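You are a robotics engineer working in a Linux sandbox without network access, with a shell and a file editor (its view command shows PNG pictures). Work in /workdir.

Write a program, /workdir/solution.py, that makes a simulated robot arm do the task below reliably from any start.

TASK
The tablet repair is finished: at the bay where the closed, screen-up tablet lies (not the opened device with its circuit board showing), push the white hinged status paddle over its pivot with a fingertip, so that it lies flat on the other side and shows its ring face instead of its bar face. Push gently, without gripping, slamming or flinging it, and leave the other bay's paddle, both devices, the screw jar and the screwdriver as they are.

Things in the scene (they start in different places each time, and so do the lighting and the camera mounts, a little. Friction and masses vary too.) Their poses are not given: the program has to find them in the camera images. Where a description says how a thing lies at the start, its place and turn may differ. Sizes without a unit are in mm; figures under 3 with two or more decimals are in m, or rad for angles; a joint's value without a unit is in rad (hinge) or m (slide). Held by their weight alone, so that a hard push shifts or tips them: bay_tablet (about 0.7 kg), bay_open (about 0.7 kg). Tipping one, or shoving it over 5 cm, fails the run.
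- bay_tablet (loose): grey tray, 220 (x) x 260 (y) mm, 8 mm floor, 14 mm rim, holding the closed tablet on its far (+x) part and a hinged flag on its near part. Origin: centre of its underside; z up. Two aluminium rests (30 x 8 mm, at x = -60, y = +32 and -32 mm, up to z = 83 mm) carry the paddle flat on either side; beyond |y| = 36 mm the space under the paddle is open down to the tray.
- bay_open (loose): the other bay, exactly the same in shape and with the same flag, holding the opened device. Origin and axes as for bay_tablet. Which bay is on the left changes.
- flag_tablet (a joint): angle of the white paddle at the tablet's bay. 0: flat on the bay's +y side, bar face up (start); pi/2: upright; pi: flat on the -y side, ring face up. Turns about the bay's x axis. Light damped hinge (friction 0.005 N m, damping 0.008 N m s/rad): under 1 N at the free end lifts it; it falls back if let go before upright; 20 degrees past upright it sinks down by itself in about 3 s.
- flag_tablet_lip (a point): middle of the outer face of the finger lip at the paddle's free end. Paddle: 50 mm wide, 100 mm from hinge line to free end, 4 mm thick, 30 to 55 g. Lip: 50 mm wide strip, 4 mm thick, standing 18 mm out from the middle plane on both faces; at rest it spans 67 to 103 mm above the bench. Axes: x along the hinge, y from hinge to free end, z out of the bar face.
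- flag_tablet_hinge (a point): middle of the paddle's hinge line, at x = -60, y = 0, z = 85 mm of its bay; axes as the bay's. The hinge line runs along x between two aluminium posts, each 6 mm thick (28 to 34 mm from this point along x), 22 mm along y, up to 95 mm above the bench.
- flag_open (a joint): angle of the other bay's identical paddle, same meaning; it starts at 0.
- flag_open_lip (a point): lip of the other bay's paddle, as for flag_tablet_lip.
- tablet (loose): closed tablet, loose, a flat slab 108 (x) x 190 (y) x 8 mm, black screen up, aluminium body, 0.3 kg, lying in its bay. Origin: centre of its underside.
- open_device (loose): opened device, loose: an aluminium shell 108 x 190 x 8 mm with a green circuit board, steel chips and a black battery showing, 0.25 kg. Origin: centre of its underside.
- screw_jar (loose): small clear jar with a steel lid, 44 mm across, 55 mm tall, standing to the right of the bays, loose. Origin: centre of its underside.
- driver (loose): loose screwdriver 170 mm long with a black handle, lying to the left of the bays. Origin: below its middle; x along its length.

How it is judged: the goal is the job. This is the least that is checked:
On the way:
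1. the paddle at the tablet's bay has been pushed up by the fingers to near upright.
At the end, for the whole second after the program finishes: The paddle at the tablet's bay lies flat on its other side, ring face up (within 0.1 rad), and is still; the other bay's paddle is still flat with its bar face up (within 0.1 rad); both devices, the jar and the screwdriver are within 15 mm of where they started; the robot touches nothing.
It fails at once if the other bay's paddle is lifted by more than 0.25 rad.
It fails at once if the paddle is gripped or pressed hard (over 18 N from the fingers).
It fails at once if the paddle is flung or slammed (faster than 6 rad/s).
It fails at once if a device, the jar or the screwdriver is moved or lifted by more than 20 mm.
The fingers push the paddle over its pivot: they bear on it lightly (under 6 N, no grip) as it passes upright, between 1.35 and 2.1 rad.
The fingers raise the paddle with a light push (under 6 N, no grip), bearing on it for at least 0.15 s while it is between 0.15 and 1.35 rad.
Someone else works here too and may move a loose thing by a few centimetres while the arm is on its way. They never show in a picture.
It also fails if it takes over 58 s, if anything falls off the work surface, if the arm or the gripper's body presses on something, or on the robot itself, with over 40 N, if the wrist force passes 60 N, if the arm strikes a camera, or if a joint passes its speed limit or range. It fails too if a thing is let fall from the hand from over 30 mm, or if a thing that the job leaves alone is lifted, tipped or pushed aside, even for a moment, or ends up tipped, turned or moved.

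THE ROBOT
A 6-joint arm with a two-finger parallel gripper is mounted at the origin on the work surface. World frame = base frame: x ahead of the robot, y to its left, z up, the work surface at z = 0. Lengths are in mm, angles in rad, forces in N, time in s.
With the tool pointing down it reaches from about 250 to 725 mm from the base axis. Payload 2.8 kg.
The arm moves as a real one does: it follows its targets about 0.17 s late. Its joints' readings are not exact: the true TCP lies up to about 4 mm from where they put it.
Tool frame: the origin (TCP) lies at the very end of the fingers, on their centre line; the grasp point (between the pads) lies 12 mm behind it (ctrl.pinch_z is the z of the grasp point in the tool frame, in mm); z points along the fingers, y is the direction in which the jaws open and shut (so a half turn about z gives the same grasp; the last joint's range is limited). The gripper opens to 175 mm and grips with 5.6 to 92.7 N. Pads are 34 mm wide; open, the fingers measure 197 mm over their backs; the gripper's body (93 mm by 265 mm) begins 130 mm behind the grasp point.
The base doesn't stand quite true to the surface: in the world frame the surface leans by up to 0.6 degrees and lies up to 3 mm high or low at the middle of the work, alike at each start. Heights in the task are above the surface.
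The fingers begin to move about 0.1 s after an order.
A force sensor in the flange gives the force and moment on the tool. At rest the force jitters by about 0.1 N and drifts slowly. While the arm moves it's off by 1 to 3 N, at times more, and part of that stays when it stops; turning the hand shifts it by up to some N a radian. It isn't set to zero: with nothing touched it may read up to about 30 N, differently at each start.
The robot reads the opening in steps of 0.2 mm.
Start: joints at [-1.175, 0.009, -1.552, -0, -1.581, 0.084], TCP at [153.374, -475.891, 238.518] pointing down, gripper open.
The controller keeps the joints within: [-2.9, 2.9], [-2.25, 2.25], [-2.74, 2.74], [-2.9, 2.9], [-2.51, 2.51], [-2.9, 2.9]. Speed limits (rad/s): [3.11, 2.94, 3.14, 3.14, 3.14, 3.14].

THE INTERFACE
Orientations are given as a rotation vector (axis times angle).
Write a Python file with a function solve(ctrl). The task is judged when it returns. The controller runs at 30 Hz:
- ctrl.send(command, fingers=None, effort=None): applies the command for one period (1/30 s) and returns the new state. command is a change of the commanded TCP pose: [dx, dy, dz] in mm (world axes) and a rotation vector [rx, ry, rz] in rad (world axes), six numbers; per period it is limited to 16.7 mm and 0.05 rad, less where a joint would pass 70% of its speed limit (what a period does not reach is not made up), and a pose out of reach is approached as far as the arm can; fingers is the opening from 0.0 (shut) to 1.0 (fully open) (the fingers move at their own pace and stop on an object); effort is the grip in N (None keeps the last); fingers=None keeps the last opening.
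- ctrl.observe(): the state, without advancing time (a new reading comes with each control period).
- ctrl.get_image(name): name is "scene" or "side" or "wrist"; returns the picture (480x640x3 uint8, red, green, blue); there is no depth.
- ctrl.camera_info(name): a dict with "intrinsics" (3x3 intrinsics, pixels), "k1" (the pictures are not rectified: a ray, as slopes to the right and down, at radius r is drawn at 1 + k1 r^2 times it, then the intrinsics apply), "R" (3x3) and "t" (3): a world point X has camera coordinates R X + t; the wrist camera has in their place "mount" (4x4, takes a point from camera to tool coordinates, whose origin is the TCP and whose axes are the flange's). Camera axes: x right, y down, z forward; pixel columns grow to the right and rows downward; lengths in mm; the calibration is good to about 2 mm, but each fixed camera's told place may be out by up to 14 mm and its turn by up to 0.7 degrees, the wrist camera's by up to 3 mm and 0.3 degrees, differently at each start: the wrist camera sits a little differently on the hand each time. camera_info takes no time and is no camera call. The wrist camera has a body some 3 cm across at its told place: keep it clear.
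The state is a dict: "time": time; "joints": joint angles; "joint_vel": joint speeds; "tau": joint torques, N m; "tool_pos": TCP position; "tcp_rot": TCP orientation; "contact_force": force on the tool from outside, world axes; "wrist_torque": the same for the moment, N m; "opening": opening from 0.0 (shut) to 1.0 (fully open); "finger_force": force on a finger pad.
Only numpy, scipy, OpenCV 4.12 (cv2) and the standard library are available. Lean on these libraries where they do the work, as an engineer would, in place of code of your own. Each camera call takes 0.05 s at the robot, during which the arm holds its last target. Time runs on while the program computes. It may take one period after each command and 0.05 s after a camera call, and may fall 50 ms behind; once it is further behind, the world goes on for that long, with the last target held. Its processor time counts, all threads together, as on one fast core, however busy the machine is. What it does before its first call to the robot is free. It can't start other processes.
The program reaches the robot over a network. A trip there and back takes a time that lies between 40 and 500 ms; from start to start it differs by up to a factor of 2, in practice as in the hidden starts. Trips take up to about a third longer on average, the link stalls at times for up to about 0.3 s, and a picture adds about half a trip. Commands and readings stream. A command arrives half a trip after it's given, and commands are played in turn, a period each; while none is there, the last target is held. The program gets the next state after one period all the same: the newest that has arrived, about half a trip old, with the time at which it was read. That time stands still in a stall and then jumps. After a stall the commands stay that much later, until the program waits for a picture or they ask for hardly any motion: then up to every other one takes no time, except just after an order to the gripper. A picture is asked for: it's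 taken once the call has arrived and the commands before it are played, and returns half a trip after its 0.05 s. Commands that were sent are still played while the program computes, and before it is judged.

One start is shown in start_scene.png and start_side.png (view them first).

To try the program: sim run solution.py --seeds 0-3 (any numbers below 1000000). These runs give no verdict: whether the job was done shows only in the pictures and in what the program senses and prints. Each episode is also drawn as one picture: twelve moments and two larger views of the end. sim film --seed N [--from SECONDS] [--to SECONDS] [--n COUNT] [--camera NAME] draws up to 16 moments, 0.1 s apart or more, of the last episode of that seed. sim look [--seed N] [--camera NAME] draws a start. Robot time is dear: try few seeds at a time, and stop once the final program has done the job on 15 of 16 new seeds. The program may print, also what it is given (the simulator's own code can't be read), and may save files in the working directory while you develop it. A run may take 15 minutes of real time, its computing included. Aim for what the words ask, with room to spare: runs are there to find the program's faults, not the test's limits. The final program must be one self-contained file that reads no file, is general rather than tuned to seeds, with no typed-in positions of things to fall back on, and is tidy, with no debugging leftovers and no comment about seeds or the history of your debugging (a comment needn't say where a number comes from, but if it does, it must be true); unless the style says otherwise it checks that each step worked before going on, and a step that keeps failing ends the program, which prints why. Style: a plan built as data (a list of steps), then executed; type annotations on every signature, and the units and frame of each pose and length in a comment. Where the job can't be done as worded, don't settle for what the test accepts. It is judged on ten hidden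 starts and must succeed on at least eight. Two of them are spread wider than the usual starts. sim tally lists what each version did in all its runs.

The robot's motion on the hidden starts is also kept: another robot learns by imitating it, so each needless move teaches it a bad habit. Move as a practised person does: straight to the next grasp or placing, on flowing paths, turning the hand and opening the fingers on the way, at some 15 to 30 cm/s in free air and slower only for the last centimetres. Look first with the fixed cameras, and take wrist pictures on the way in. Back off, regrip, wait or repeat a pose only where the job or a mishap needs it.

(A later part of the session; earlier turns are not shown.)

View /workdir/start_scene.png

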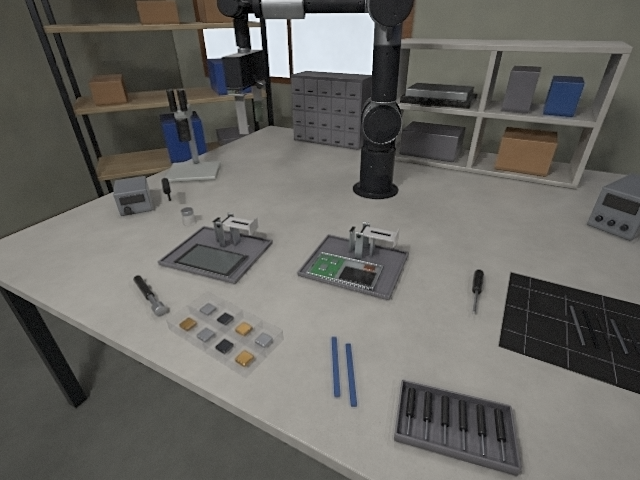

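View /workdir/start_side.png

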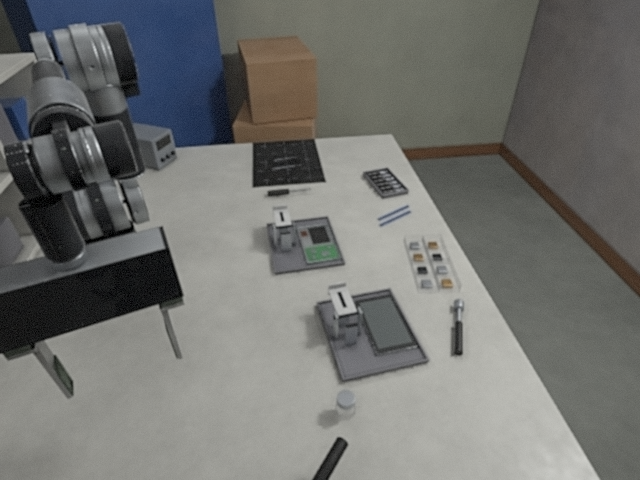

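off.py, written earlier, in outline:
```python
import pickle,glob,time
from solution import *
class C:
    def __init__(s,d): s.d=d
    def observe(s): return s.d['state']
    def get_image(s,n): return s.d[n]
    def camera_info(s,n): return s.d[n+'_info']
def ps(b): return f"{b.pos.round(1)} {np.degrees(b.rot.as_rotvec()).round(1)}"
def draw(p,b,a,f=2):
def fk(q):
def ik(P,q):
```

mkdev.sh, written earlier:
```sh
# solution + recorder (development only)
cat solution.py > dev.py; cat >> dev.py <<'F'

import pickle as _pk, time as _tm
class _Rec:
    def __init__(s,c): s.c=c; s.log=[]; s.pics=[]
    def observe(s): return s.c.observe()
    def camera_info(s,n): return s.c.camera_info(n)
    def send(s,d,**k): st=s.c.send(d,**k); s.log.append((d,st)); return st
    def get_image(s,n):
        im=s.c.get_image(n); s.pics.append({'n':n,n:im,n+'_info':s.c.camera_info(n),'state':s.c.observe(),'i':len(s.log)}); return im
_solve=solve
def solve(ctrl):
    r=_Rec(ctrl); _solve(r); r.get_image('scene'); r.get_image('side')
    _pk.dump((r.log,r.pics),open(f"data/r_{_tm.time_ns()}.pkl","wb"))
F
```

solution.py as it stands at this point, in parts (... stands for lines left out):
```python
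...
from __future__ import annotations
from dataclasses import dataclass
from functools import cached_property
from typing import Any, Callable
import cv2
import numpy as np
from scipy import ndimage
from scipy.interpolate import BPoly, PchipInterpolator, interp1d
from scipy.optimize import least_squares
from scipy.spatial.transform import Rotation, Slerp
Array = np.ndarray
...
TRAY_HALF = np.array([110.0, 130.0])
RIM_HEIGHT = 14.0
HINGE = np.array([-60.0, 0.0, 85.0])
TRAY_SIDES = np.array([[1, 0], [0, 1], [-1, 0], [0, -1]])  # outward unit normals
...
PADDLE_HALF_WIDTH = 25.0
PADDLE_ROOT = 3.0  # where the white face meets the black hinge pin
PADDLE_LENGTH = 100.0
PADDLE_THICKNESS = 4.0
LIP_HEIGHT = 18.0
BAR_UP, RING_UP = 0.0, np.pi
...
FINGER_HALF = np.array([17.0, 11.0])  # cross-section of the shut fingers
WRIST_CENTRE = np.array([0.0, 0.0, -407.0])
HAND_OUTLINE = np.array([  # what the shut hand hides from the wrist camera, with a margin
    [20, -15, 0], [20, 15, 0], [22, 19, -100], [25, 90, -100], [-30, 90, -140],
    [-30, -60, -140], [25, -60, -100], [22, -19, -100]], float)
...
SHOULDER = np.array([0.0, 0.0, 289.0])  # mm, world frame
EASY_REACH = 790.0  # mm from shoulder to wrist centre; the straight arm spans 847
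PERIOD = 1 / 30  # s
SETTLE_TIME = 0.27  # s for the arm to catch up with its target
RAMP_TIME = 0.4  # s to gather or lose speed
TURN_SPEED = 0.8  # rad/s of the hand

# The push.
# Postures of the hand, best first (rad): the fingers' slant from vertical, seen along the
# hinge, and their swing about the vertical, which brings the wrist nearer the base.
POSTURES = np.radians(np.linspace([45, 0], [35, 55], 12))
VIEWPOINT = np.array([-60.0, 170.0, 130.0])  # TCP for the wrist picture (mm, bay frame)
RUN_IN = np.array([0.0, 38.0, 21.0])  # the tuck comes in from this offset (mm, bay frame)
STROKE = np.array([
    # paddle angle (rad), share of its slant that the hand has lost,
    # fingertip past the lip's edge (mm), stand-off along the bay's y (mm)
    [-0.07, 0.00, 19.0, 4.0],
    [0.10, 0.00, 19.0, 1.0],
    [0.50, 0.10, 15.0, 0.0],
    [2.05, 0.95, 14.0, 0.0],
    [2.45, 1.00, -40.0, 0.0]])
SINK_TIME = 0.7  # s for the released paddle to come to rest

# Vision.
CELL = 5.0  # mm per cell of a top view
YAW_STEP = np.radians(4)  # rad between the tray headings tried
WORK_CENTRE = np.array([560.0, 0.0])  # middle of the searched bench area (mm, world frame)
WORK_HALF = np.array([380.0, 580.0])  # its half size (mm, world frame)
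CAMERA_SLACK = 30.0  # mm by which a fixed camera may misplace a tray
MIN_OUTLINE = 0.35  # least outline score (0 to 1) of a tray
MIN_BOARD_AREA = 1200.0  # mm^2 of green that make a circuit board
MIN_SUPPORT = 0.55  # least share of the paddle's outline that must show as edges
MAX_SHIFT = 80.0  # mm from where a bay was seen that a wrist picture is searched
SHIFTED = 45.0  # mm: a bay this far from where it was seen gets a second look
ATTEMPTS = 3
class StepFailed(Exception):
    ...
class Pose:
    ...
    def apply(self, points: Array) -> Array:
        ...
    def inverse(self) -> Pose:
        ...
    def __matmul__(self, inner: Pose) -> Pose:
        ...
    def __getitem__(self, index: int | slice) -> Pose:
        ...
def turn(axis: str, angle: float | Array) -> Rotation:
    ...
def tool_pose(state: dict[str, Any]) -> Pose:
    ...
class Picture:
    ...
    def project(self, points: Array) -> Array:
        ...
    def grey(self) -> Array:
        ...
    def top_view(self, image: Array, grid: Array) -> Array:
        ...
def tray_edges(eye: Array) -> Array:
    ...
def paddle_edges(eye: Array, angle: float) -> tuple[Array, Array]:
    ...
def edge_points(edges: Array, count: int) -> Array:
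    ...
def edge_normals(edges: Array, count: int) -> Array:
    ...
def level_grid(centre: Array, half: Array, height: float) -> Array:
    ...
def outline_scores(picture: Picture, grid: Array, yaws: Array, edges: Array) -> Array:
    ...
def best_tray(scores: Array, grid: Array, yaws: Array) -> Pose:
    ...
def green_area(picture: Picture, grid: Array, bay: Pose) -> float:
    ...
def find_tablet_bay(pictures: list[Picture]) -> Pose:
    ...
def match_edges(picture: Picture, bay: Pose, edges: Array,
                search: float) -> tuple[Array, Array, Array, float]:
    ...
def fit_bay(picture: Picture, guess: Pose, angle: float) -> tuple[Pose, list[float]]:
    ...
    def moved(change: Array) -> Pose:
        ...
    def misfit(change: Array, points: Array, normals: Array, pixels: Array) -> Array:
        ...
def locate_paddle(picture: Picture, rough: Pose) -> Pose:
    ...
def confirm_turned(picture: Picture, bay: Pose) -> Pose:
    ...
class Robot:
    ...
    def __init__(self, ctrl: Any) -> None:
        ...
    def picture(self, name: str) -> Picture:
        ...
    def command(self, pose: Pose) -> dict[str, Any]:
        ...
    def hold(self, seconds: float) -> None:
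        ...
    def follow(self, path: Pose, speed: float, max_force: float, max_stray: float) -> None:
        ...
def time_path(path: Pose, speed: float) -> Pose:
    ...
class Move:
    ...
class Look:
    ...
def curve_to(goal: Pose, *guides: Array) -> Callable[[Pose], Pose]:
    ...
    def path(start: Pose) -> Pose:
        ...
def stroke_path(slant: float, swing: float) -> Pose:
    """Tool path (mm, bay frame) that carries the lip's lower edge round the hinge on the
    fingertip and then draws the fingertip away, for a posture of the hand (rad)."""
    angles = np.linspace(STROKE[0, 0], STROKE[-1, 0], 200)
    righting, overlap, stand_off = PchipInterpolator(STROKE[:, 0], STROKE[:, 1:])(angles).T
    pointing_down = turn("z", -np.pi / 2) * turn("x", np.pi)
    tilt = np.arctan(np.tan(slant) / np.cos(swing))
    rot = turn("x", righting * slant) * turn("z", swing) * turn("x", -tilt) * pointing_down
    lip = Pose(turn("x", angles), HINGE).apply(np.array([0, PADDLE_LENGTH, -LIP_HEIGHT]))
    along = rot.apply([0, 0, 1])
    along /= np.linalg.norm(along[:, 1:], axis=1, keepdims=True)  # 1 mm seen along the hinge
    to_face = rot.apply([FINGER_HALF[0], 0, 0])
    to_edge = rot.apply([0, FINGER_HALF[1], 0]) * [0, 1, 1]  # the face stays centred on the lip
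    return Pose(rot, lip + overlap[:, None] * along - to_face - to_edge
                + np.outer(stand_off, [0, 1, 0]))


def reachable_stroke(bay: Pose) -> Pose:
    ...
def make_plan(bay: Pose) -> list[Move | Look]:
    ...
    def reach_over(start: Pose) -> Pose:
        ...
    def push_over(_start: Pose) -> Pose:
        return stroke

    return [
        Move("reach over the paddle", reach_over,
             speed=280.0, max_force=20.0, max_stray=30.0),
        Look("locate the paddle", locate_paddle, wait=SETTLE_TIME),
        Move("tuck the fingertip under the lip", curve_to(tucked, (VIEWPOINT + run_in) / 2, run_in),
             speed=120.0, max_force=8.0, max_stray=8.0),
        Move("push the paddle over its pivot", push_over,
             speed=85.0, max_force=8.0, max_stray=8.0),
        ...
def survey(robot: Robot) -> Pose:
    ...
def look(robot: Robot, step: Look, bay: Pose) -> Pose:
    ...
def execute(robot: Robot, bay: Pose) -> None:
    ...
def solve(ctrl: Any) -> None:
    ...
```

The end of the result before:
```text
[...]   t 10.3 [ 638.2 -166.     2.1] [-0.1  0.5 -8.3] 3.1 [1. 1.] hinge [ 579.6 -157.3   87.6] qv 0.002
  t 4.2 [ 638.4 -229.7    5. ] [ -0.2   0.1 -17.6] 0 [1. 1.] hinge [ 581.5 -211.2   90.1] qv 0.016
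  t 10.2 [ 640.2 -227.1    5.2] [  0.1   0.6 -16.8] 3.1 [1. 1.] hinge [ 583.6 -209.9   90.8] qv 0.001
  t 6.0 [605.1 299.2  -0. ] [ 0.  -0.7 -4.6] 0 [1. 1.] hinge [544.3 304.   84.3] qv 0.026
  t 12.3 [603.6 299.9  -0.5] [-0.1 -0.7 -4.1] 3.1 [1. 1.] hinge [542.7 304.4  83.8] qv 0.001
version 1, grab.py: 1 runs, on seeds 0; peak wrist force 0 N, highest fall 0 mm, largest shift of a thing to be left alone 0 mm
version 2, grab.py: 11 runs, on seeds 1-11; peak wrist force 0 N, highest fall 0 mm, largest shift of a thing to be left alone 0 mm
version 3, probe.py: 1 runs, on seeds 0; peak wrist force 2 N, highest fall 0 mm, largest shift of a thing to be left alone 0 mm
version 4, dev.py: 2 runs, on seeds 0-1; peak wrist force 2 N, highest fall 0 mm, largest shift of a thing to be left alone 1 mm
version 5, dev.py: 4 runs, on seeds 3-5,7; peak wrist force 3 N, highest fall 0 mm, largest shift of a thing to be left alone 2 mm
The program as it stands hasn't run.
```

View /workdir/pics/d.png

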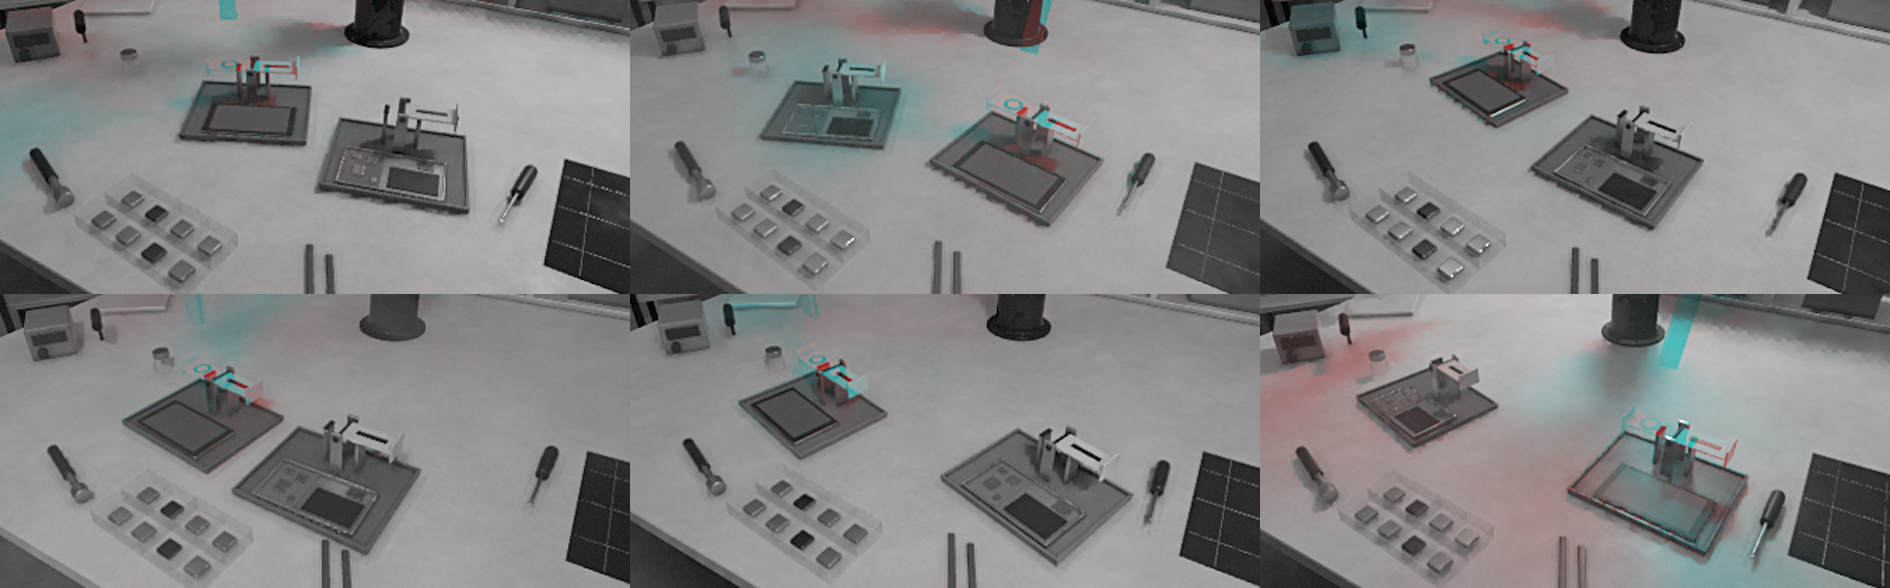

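```bash
cd /workdir; cat > frc.py <<'E'
from off import *
import sys
np.set_printoptions(suppress=True,linewidth=200)
T=[]
for f in sorted(glob.glob('data/r_*'))[-int(sys.argv[1]):]:
    log,pics=pickle.load(open(f,'rb'));P=[Robot(C(d)).picture(d['n']) for d in pics]
    r=find_tablet_bay(P[:2]);b=locate_paddle(P[2],r);L=[s for _,s in log[pics[2]['i']:]]
    tp=[b.inverse()@tool_pose(s) for s in L];tip=np.array([p.apply([17,11,0]) for p in tp]);F=b.rot.inv().apply([s['contact_force'] for s in L]);F-=F[0]
    im=np.full((480,620,3),255,'u1');px=lambda X:np.rint(np.c_[X[:,1]*2.2+190,480-X[:,2]*2.2]).astype('i4')
    cv2.polylines(im,[px(reachable_stroke(r).apply([17,11,0]))],False,(0,180,0));cv2.polylines(im,[px(tip)],False,(0,0,0))
    cv2.polylines(im,[px(np.array([[0,0,85],[0,100,85],[0,100,103],[0,100,67]]))],False,(200,0,200),2)
    t=np.array([s['time'] for s in L]);t-=t[0]
    g=np.full((200,620,3),255,'u1')
    for k in range(-3,4):cv2.line(g,(0,100+25*k),(620,100+25*k),(220,220,220))
    for v,c in zip([*F.T,(tip[:,2]-125)/25],[(0,0,255),(0,160,0),(255,0,0),(0,0,0)]):cv2.polylines(g,[np.c_[t*105,100-v*25].astype('i4')],False,c)
    T.append(np.vstack([im,g]))
while len(T)%3:T.append(T[0]*0)
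cv2.imwrite('pics/f.png',np.vstack([np.hstack(T[i:i+3]) for i in range(0,len(T),3)]))
E
python3 frc.py 6; sim film --seed 7 --from 6.1 --to 9.85 --n 16 --camera wrist
```

View /workdir/pics/f.png

```text
picture: /workdir/pics/part_1_7.png
```

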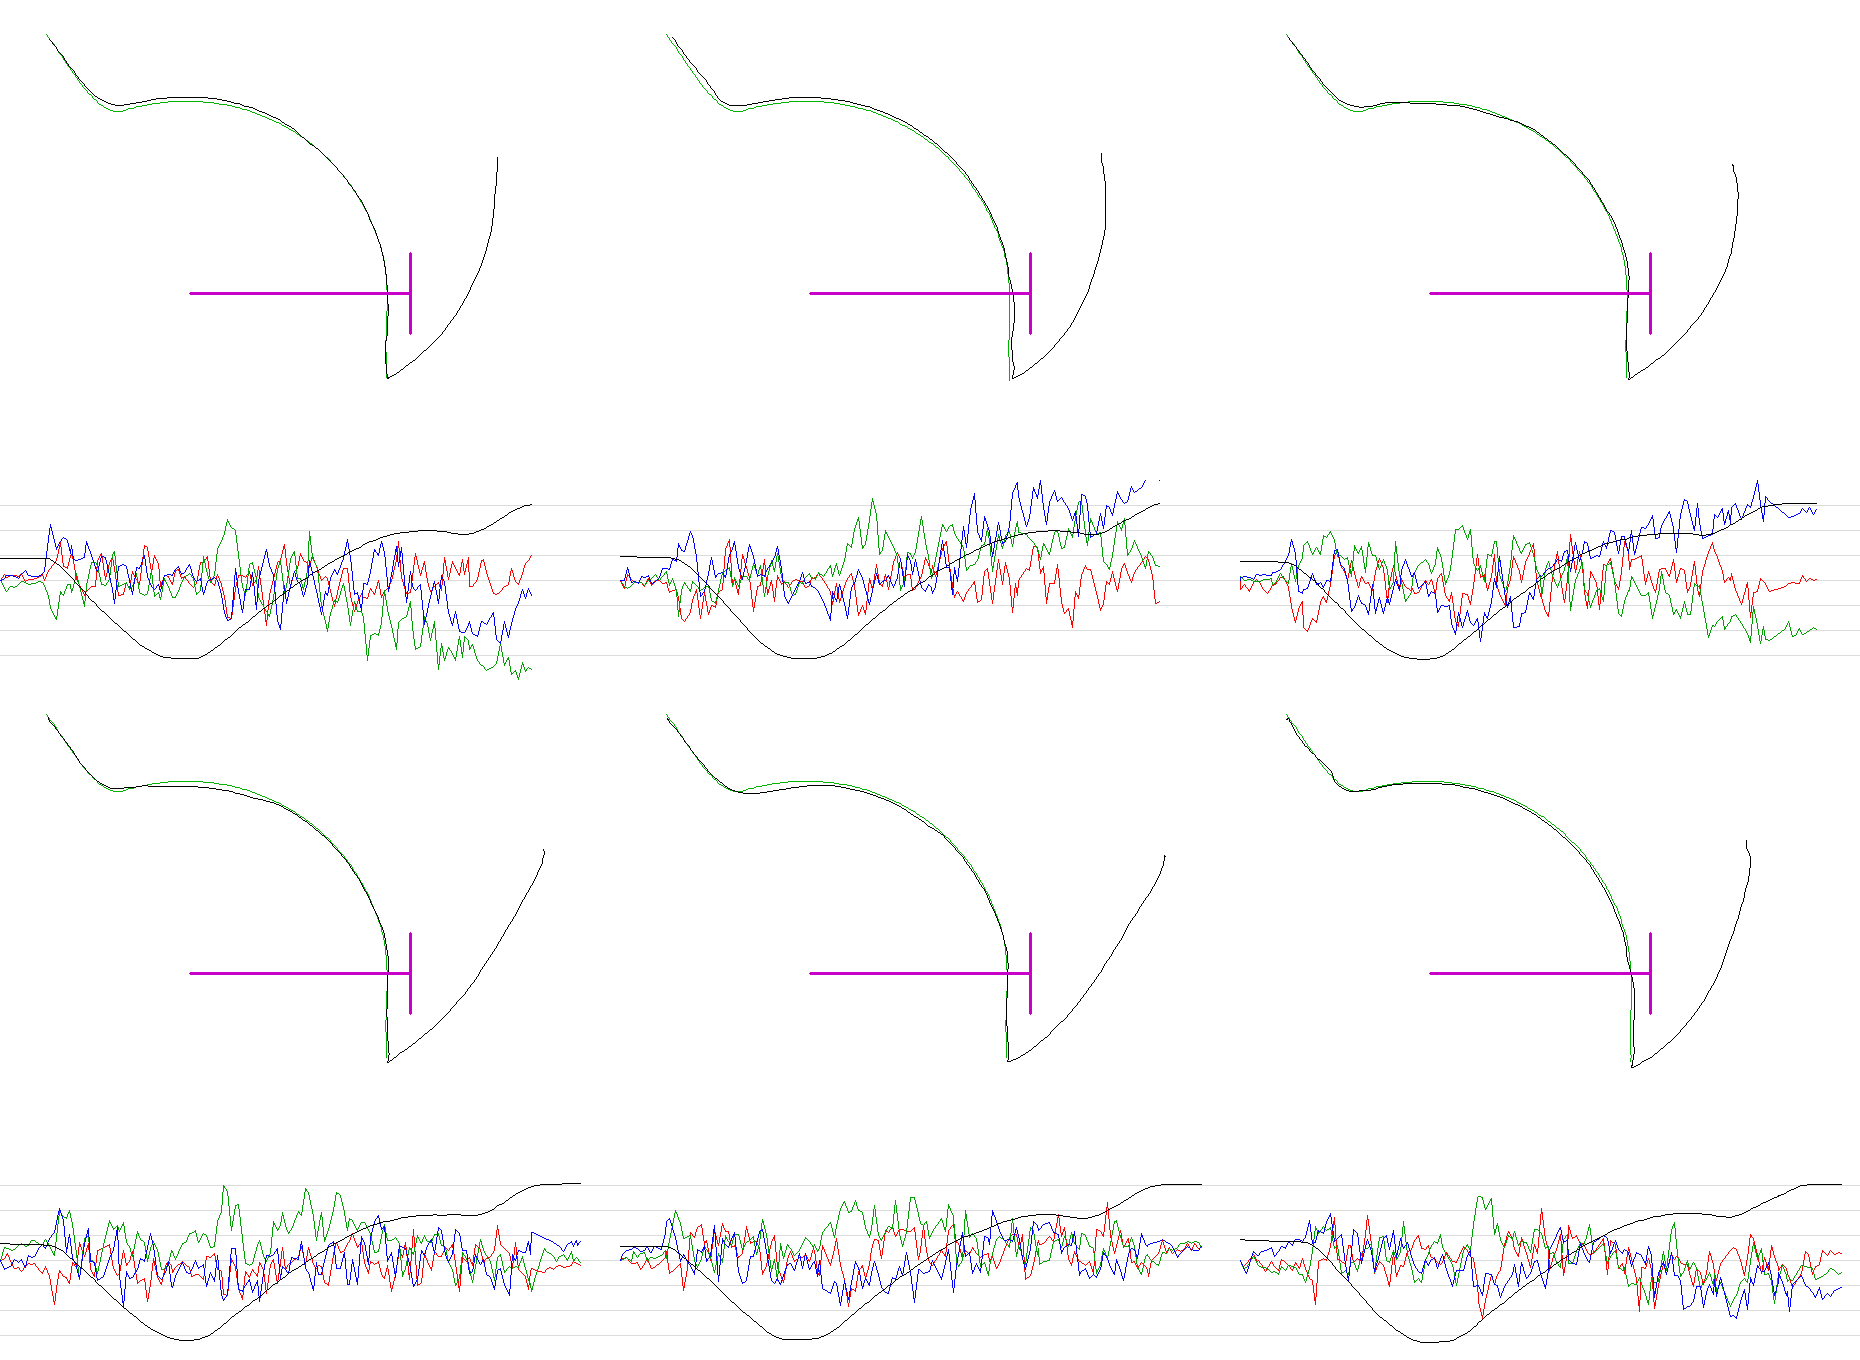

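```bash
cd /workdir; python3 - <<'E'
s=open('solution.py').read()
def rep(a,b):
    global s
    assert a in s,a
    s=s.replace(a,b)
i=s.index("STROKE = ");j=s.index("SINK_TIME =")
s=s[:i]+'''# Rows: paddle angle (rad), share of its slant that the hand has lost, fingertip past the lip's
# edge (mm). The fingertip eases outward all the way, so that friction cannot shove the tray.
STROKE = np.array([
    [-0.10, 0.00, 18.5],
    [0.40, 0.08, 14.5],
    [2.05, 0.95, 11.0],
    [2.45, 1.00, -40.0]])
'''+s[j:]
rep("righting, overlap, stand_off =","righting, overlap =")
rep(" - to_edge\n                + np.outer(stand_off, [0, 1, 0]))"," - to_edge)")
rep("speed=85.0, max_force=8.0","speed=85.0, max_force=11.0")
rep("[0.0, 38.0, 21.0]","[0.0, 40.0, 23.0]")
open('solution.py','w').write(s)
E
sh mkdev.sh; sim run dev.py --seeds 4,7 | grep -v drawn
cat solution.py > fault.py; cat >> fault.py <<'E'
_s,_l,_n=survey,locate_paddle,[0]
def survey(r):
    b=_s(r); return Pose(b.rot,b.pos+[-25,-45,0])
def locate_paddle(p,r):
    b=_l(p,r);_n[0]+=1;print('look',b.pos.round(),'from',r.pos.round())
    return b@Pose(turn('z',0.),np.array([0,25.,22.])) if _n[0]==2 else b
E
sim run fault.py --seeds 9; sim tally | tail -3
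```

```text
seed 4: ran (14.8 s, 0.28 s of it while the program computed)
  peaks (forces smoothed over 0.04 s; joint_speed as a share of its limit): {'wrist_N': 3.37, 'joint_speed': 0.32}
  printed:
    Done: the paddle at the tablet's bay lies ring face up.
seed 7: ran (12.52 s, 0.35 s of it while the program computed)
  peaks (forces smoothed over 0.04 s; joint_speed as a share of its limit): {'wrist_N': 2.39, 'joint_speed': 0.37}
  printed:
    Done: the paddle at the tablet's bay lies ring face up.
2 run
seed 9: ran (23.48 s, 0.74 s of it while the program computed)
  peaks (forces smoothed over 0.04 s; joint_speed as a share of its limit): {'wrist_N': 2.84, 'joint_speed': 0.43}
  printed:
    look [ 665. -179.    4.] from [ 630. -215.    0.]
    look [ 665. -178.    3.] from [ 665. -179.    4.]
    Could not see that the paddle lies ring face up: the wrist camera shows no paddle lying on the other side.
    look [ 664. -180.    4.] from [ 655. -155.   24.]
    Done: the paddle at the tablet's bay lies ring face up.
seed 9 drawn, picture: /workdir/pics/film_22_9.png
1 run
version 6, dev.py: 2 runs, on seeds 4,7; peak wrist force 3 N, highest fall 0 mm, largest shift of a thing to be left alone 0 mm
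version 7, fault.py: 1 runs, on seeds 9; peak wrist force 3 N, highest fall 0 mm, largest shift of a thing to be left alone 0 mm
The program as it stands hasn't run.
```

```bash
cd /workdir; python3 -m pyflakes solution.py; awk 'length>100' solution.py; sed -n '1,90p;335,520p' solution.py
```

```text
"""Turn over the status paddle at the bay that holds the closed tablet.

The fixed cameras find both trays and tell them apart by the green circuit board.
A wrist picture on the way in locates the paddle exactly. The shut fingers, held
at a slant, slip under its lip and carry it round the hinge until it sinks by itself.

Units: mm, rad, s, N; px in pictures.
Frames:
  world   the robot's base: x ahead, y left, z up
  bay     centre of the tray's underside: x along the hinge, z up
  paddle  middle of the hinge line: y to the free end, z out of the bar face
  tool    the TCP: z along the fingers, x toward the wrist camera
  camera  x right, y down, z forward
"""
from __future__ import annotations

from dataclasses import dataclass
from functools import cached_property
from typing import Any, Callable

import cv2
import numpy as np
from scipy import ndimage
from scipy.interpolate import BPoly, PchipInterpolator, interp1d
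from scipy.optimize import least_squares
from scipy.spatial.transform import Rotation, Slerp

Array = np.ndarray

# The bay (mm, bay frame).
TRAY_HALF = np.array([110.0, 130.0])
RIM_HEIGHT = 14.0
HINGE = np.array([-60.0, 0.0, 85.0])
TRAY_SIDES = np.array([[1, 0], [0, 1], [-1, 0], [0, -1]])  # outward unit normals

# The paddle (mm, paddle frame) and its two resting angles (rad).
PADDLE_HALF_WIDTH = 25.0
PADDLE_ROOT = 3.0  # where the white face meets the black hinge pin
PADDLE_LENGTH = 100.0
PADDLE_THICKNESS = 4.0
LIP_HEIGHT = 18.0
BAR_UP, RING_UP = 0.0, np.pi

# The hand (mm, tool frame).
FINGER_HALF = np.array([17.0, 11.0])  # cross-section of the shut fingers
WRIST_CENTRE = np.array([0.0, 0.0, -407.0])
HAND_OUTLINE = np.array([  # what the shut hand hides from the wrist camera, with a margin
    [20, -15, 0], [20, 15, 0], [22, 19, -100], [25, 90, -100], [-30, 90, -140],
    [-30, -60, -140], [25, -60, -100], [22, -19, -100]], float)

# The arm.
SHOULDER = np.array([0.0, 0.0, 289.0])  # mm, world frame
EASY_REACH = 790.0  # mm from shoulder to wrist centre; the straight arm spans 847
PERIOD = 1 / 30  # s
SETTLE_TIME = 0.27  # s for the arm to catch up with its target
RAMP_TIME = 0.4  # s to gather or lose speed
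TURN_SPEED = 0.8  # rad/s of the hand

# The push.
# Postures of the hand, best first (rad): the fingers' slant from vertical, seen along the
# hinge, and their swing about the vertical, which brings the wrist nearer the base.
POSTURES = np.radians(np.linspace([45, 0], [35, 55], 12))
VIEWPOINT = np.array([-60.0, 170.0, 130.0])  # TCP for the wrist picture (mm, bay frame)
RUN_IN = np.array([0.0, 40.0, 23.0])  # the tuck comes in from this offset (mm, bay frame)
# Rows: paddle angle (rad), share of its slant that the hand has lost, fingertip past the lip's
# edge (mm). The fingertip eases outward all the way, so that friction cannot shove the tray.
STROKE = np.array([
    [-0.10, 0.00, 18.5],
    [0.40, 0.08, 14.5],
    [2.05, 0.95, 11.0],
    [2.45, 1.00, -40.0]])
SINK_TIME = 0.7  # s for the released paddle to come to rest

# Vision.
CELL = 5.0  # mm per cell of a top view
YAW_STEP = np.radians(4)  # rad between the tray headings tried
WORK_CENTRE = np.array([560.0, 0.0])  # middle of the searched bench area (mm, world frame)
WORK_HALF = np.array([380.0, 580.0])  # its half size (mm, world frame)
CAMERA_SLACK = 30.0  # mm by which a fixed camera may misplace a tray
MIN_OUTLINE = 0.35  # least outline score (0 to 1) of a tray
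MIN_BOARD_AREA = 1200.0  # mm^2 of green that make a circuit board
MIN_SUPPORT = 0.55  # least share of the paddle's outline that must show as edges
MAX_SHIFT = 80.0  # mm from where a bay was seen that a wrist picture is searched
SHIFTED = 45.0  # mm: a bay this far from where it was seen gets a second look

ATTEMPTS = 3


class StepFailed(Exception):
    """A step did not have the effect it should."""
def confirm_turned(picture: Picture, bay: Pose) -> Pose:
    """The same bay (mm, world frame), if a wrist picture shows its paddle turned over."""
    _, (side_support, _) = fit_bay(picture, bay, RING_UP)
    if side_support < MIN_SUPPORT:
        raise StepFailed("the wrist camera shows no paddle lying on the other side")
    return bay


# ---------------------------------------------------------------- the robot

class Robot:
    """Takes pictures and streams smooth, guarded tool paths."""

    def __init__(self, ctrl: Any) -> None:
        self.ctrl = ctrl
        self.target = tool_pose(ctrl.observe())  # commanded tool pose (mm, world frame)
        self.trail = [self.target]  # the targets since the last picture

    def picture(self, name: str) -> Picture:
        """Take a picture; the arm must be at rest."""
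        rgb, info = self.ctrl.get_image(name), self.ctrl.camera_info(name)
        tool = tool_pose(self.ctrl.observe())
        if name == "wrist":
            mount = np.array(info["mount"])
            camera = tool @ Pose(Rotation.from_matrix(mount[:3, :3]), mount[:3, 3])
        else:
            camera = Pose(Rotation.from_matrix(np.array(info["R"])), np.array(info["t"])).inverse()
        self.target, self.trail = tool, [tool]
        return Picture(rgb, np.array(info["intrinsics"]), info["k1"], camera,
                       tool if name == "wrist" else None)

    def command(self, pose: Pose) -> dict[str, Any]:
        """Send a tool pose (mm, world frame) for one period, with the fingers shut."""
        change = np.r_[pose.pos - self.target.pos, (pose.rot * self.target.rot.inv()).as_rotvec()]
        self.target = pose
        return self.ctrl.send(change, fingers=0.0, effort=10.0)

    def hold(self, seconds: float) -> None:
        for _ in range(round(seconds / PERIOD)):
            self.command(self.target)

    def follow(self, path: Pose, speed: float, max_force: float, max_stray: float) -> None:
        """Follow a tool path (mm, world frame) at a speed (mm/s). If the force changes by
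        over max_force (N) or the TCP strays by over max_stray (mm), back out and fail."""
        free_force = np.array(self.ctrl.observe()["contact_force"])
        timed = time_path(path, speed)
        bad_periods = 0
        for i in range(len(timed.pos)):
            state = self.command(timed[i])
            self.trail.append(self.target)
            force = np.linalg.norm(state["contact_force"] - free_force)
            stray = np.linalg.norm([p.pos - state["tool_pos"] for p in self.trail], axis=1).min()
            bad_periods = bad_periods + 1 if force > max_force or stray > max_stray else 0
            if bad_periods >= 3:
                for pose in reversed(self.trail):
                    self.command(pose)
                self.hold(SETTLE_TIME)
                raise StepFailed(f"the hand met {force:.0f} N, {stray:.0f} mm off its path")


def time_path(path: Pose, speed: float) -> Pose:
    """One pose per period along a path (mm, any frame), easing to and from a speed (mm/s)."""
    lengths = np.linalg.norm(np.diff(path.pos, axis=0), axis=1)  # mm
    turns = (path.rot[1:] * path.rot[:-1].inv()).magnitude()  # rad
    times = np.r_[0, np.cumsum(np.maximum(lengths / speed, turns / TURN_SPEED) + 1e-6)]  # s
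    pace = np.convolve(np.ones(int(times[-1] / PERIOD) + 1),
                       np.hanning(round(RAMP_TIME / PERIOD) + 2)[1:-1])
    ticks = times[-1] * np.minimum(np.cumsum(pace) / pace.sum(), 1.0)
    return Pose(Slerp(times, path.rot)(ticks), interp1d(times, path.pos, axis=0)(ticks))


# ---------------------------------------------------------------- the plan

@dataclass(frozen=True)
class Move:
    name: str
    path: Callable[[Pose], Pose]  # tool pose now -> tool path (both mm, bay frame)
    speed: float  # mm/s
    max_force: float  # N
    max_stray: float  # mm from the path


@dataclass(frozen=True)
class Look:
    name: str
    read: Callable[[Picture, Pose], Pose]  # wrist picture, bay -> bay (mm, world frame)
    wait: float  # s before the picture


def curve_to(goal: Pose, *guides: Array) -> Callable[[Pose], Pose]:
    """A Bezier path to a tool pose, drawn toward guide points (all mm, bay frame)."""
    def path(start: Pose) -> Pose:
        share = np.linspace(0, 1, 80)
        points = BPoly(np.array([start.pos, *guides, goal.pos])[:, None], [0, 1])(share)
        return Pose(Slerp([0, 1], Rotation.concatenate([start.rot, goal.rot]))(share), points)
    return path


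def stroke_path(slant: float, swing: float) -> Pose:
    """Tool path (mm, bay frame) that carries the lip's lower edge round the hinge on the
    fingertip and then draws the fingertip away, for a posture of the hand (rad)."""
    angles = np.linspace(STROKE[0, 0], STROKE[-1, 0], 200)
    righting, overlap = PchipInterpolator(STROKE[:, 0], STROKE[:, 1:])(angles).T
    pointing_down = turn("z", -np.pi / 2) * turn("x", np.pi)
    tilt = np.arctan(np.tan(slant) / np.cos(swing))
    rot = turn("x", righting * slant) * turn("z", swing) * turn("x", -tilt) * pointing_down
    lip = Pose(turn("x", angles), HINGE).apply(np.array([0, PADDLE_LENGTH, -LIP_HEIGHT]))
    along = rot.apply([0, 0, 1])
    along /= np.linalg.norm(along[:, 1:], axis=1, keepdims=True)  # 1 mm seen along the hinge
    to_face = rot.apply([FINGER_HALF[0], 0, 0])
    to_edge = rot.apply([0, FINGER_HALF[1], 0]) * [0, 1, 1]  # the face stays centred on the lip
    return Pose(rot, lip + overlap[:, None] * along - to_face - to_edge)


def reachable_stroke(bay: Pose) -> Pose:
    """The least swung stroke (mm, bay frame) within easy reach at a bay (mm, world frame)."""
    for slant, swing in POSTURES:
        stroke = stroke_path(slant, swing)
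        wrists = np.vstack([stroke.apply(WRIST_CENTRE),
                            Pose(stroke.rot[0], VIEWPOINT).apply(WRIST_CENTRE)])
        if np.linalg.norm(bay.apply(wrists) - SHOULDER, axis=1).max() < EASY_REACH:
            break
    return stroke


def make_plan(bay: Pose) -> list[Move | Look]:
    """The steps of the job for a bay at a rough pose (mm, world frame)."""
    stroke = reachable_stroke(bay)
    tucked = stroke[0]  # mm, bay frame
    viewing = Pose(tucked.rot, VIEWPOINT)  # mm, bay frame
    run_in = tucked.pos + RUN_IN  # mm, bay frame

    def reach_over(start: Pose) -> Pose:
        """Bow outward a little, so that the arm need not fold up beside its base."""
        ends = bay.apply(np.array([start.pos, viewing.pos]))  # mm, world frame
        guide = ends.mean(0)  # mm, world frame
        guide[:2] *= np.linalg.norm(ends[:, :2], axis=1).mean() / np.linalg.norm(guide[:2])
        guide[2] = ends[:, 2].max()
        return curve_to(viewing, bay.inverse().apply(guide))(start)

    def push_over(_start: Pose) -> Pose:
        return stroke

    return [
        Move("reach over the paddle", reach_over,
             speed=280.0, max_force=20.0, max_stray=30.0),
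        Look("locate the paddle", locate_paddle, wait=SETTLE_TIME),
        Move("tuck the fingertip under the lip", curve_to(tucked, (VIEWPOINT + run_in) / 2, run_in),
             speed=120.0, max_force=8.0, max_stray=8.0),
        Move("push the paddle over its pivot", push_over,
             speed=85.0, max_force=11.0, max_stray=8.0),
        Look("see that the paddle lies ring face up", confirm_turned, wait=SINK_TIME),
    ]


def survey(robot: Robot) -> Pose:
    """Rough pose (mm, world frame) of the tablet's bay, from the fixed cameras."""
    for _ in range(ATTEMPTS):
        try:
            return find_tablet_bay([robot.picture("scene"), robot.picture("side")])
        except StepFailed as failure:
            print(f"Could not find the tablet's bay: {failure}.")
    raise StepFailed("the tablet's bay was not found")


def look(robot: Robot, step: Look, bay: Pose) -> Pose:
    """Update the bay's pose (mm, world frame) from a wrist picture, looking again only if
    the picture is unclear or the bay may still be on the move."""
    for _ in range(ATTEMPTS):
        robot.hold(step.wait)
        expected = bay
        try:
            bay = step.read(robot.picture("wrist"), expected)
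        except StepFailed as failure:
            reason = str(failure)
            continue
        if np.linalg.norm(bay.pos - expected.pos) < SHIFTED:
            return bay
        reason = "the bay does not stay in one place"
    raise StepFailed(reason)


def execute(robot: Robot, bay: Pose) -> None:
    """Run the plan at a bay (mm, world frame), starting it afresh if a step fails."""
    for _ in range(ATTEMPTS):
        try:
```

```bash
cd /workdir; python3 - <<'E'
s=open('solution.py').read()
for a,b in [("# the targets since the last picture","# the targets since the last picture (mm, world frame)"),
('"""Take a picture; the arm must be at rest."""','"""A picture with its camera\'s pose (mm, world frame); the arm must be at rest."""'),
("within easy reach at a bay (mm, world frame).\"\"\"","within easy reach at a bay (mm, world frame);\n    failing that, the most swung.\"\"\""),
("lies ring face up\", confirm","lies on its other side\", confirm")]:
    assert a in s; s=s.replace(a,b)
open('solution.py','w').write(s)
E
sim run solution.py --seeds 100-107 | grep -v printed
cat > ends.py <<'E'
import cv2,glob,sys,numpy as np,os
T=[cv2.resize(cv2.imread(max(glob.glob(f'pics/film_*_{s}.png'),key=os.path.getmtime))[675:],None,fx=.8,fy=.8,interpolation=3) for s in range(int(sys.argv[1]),int(sys.argv[1])+8)]
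cv2.imwrite('pics/e.png',np.vstack([np.hstack(T[i:i+2]) for i in range(0,8,2)]))
E
python3 ends.py 100; sim tally | tail -2
```

View /workdir/pics/e.png

```text
seed 100: ran (12.9 s, 0.37 s of it while the program computed)
  peaks (forces smoothed over 0.04 s; joint_speed as a share of its limit): {'wrist_N': 2.46, 'joint_speed': 0.31}
    Done: the paddle at the tablet's bay lies ring face up.
seed 101: ran (11.52 s, 0.42 s of it while the program computed)
  peaks (forces smoothed over 0.04 s; joint_speed as a share of its limit): {'wrist_N': 2.39, 'joint_speed': 0.37}
    Done: the paddle at the tablet's bay lies ring face up.
seed 102: ran (12.89 s, 0.37 s of it while the program computed)
  peaks (forces smoothed over 0.04 s; joint_speed as a share of its limit): {'wrist_N': 2.61, 'joint_speed': 0.31}
    Done: the paddle at the tablet's bay lies ring face up.
seed 103: ran (11.17 s, 0.38 s of it while the program computed)
  peaks (forces smoothed over 0.04 s; joint_speed as a share of its limit): {'wrist_N': 2.49, 'joint_speed': 0.49}
    Done: the paddle at the tablet's bay lies ring face up.
seed 104: ran (13.21 s, 0.43 s of it while the program computed)
  peaks (forces smoothed over 0.04 s; joint_speed as a share of its limit): {'wrist_N': 2.27, 'joint_speed': 0.33}
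    Done: the paddle at the tablet's bay lies ring face up.
seed 105: ran (13.57 s, 0.31 s of it while the program computed)
  peaks (forces smoothed over 0.04 s; joint_speed as a share of its limit): {'wrist_N': 2.22, 'joint_speed': 0.31}
    Done: the paddle at the tablet's bay lies ring face up.
seed 106: ran (11.23 s, 0.42 s of it while the program computed)
  peaks (forces smoothed over 0.04 s; joint_speed as a share of its limit): {'wrist_N': 2.4, 'joint_speed': 0.45}
    Done: the paddle at the tablet's bay lies ring face up.
seed 107: ran (13.09 s, 0.39 s of it while the program computed)
  peaks (forces smoothed over 0.04 s; joint_speed as a share of its limit): {'wrist_N': 3.25, 'joint_speed': 0.31}
    Done: the paddle at the tablet's bay lies ring face up.
seed 100 drawn, picture: /workdir/pics/film_30_100.png
seed 101 drawn, picture: /workdir/pics/film_30_101.png
seed 102 drawn, picture: /workdir/pics/film_30_102.png
seed 103 drawn, picture: /workdir/pics/film_30_103.png
seed 104 drawn, picture: /workdir/pics/film_30_104.png
seed 105 drawn, picture: /workdir/pics/film_30_105.png
seed 106 drawn, picture: /workdir/pics/film_30_106.png
seed 107 drawn, picture: /workdir/pics/film_30_107.png
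8 run
version 7, fault.py: 1 runs, on seeds 9; peak wrist force 3 N, highest fall 0 mm, largest shift of a thing to be left alone 0 mm
version 8, solution.py as it stands: 8 runs, on seeds 100-107; peak wrist force 3 N, highest fall 0 mm, largest shift of a thing to be left alone 2 mm
```

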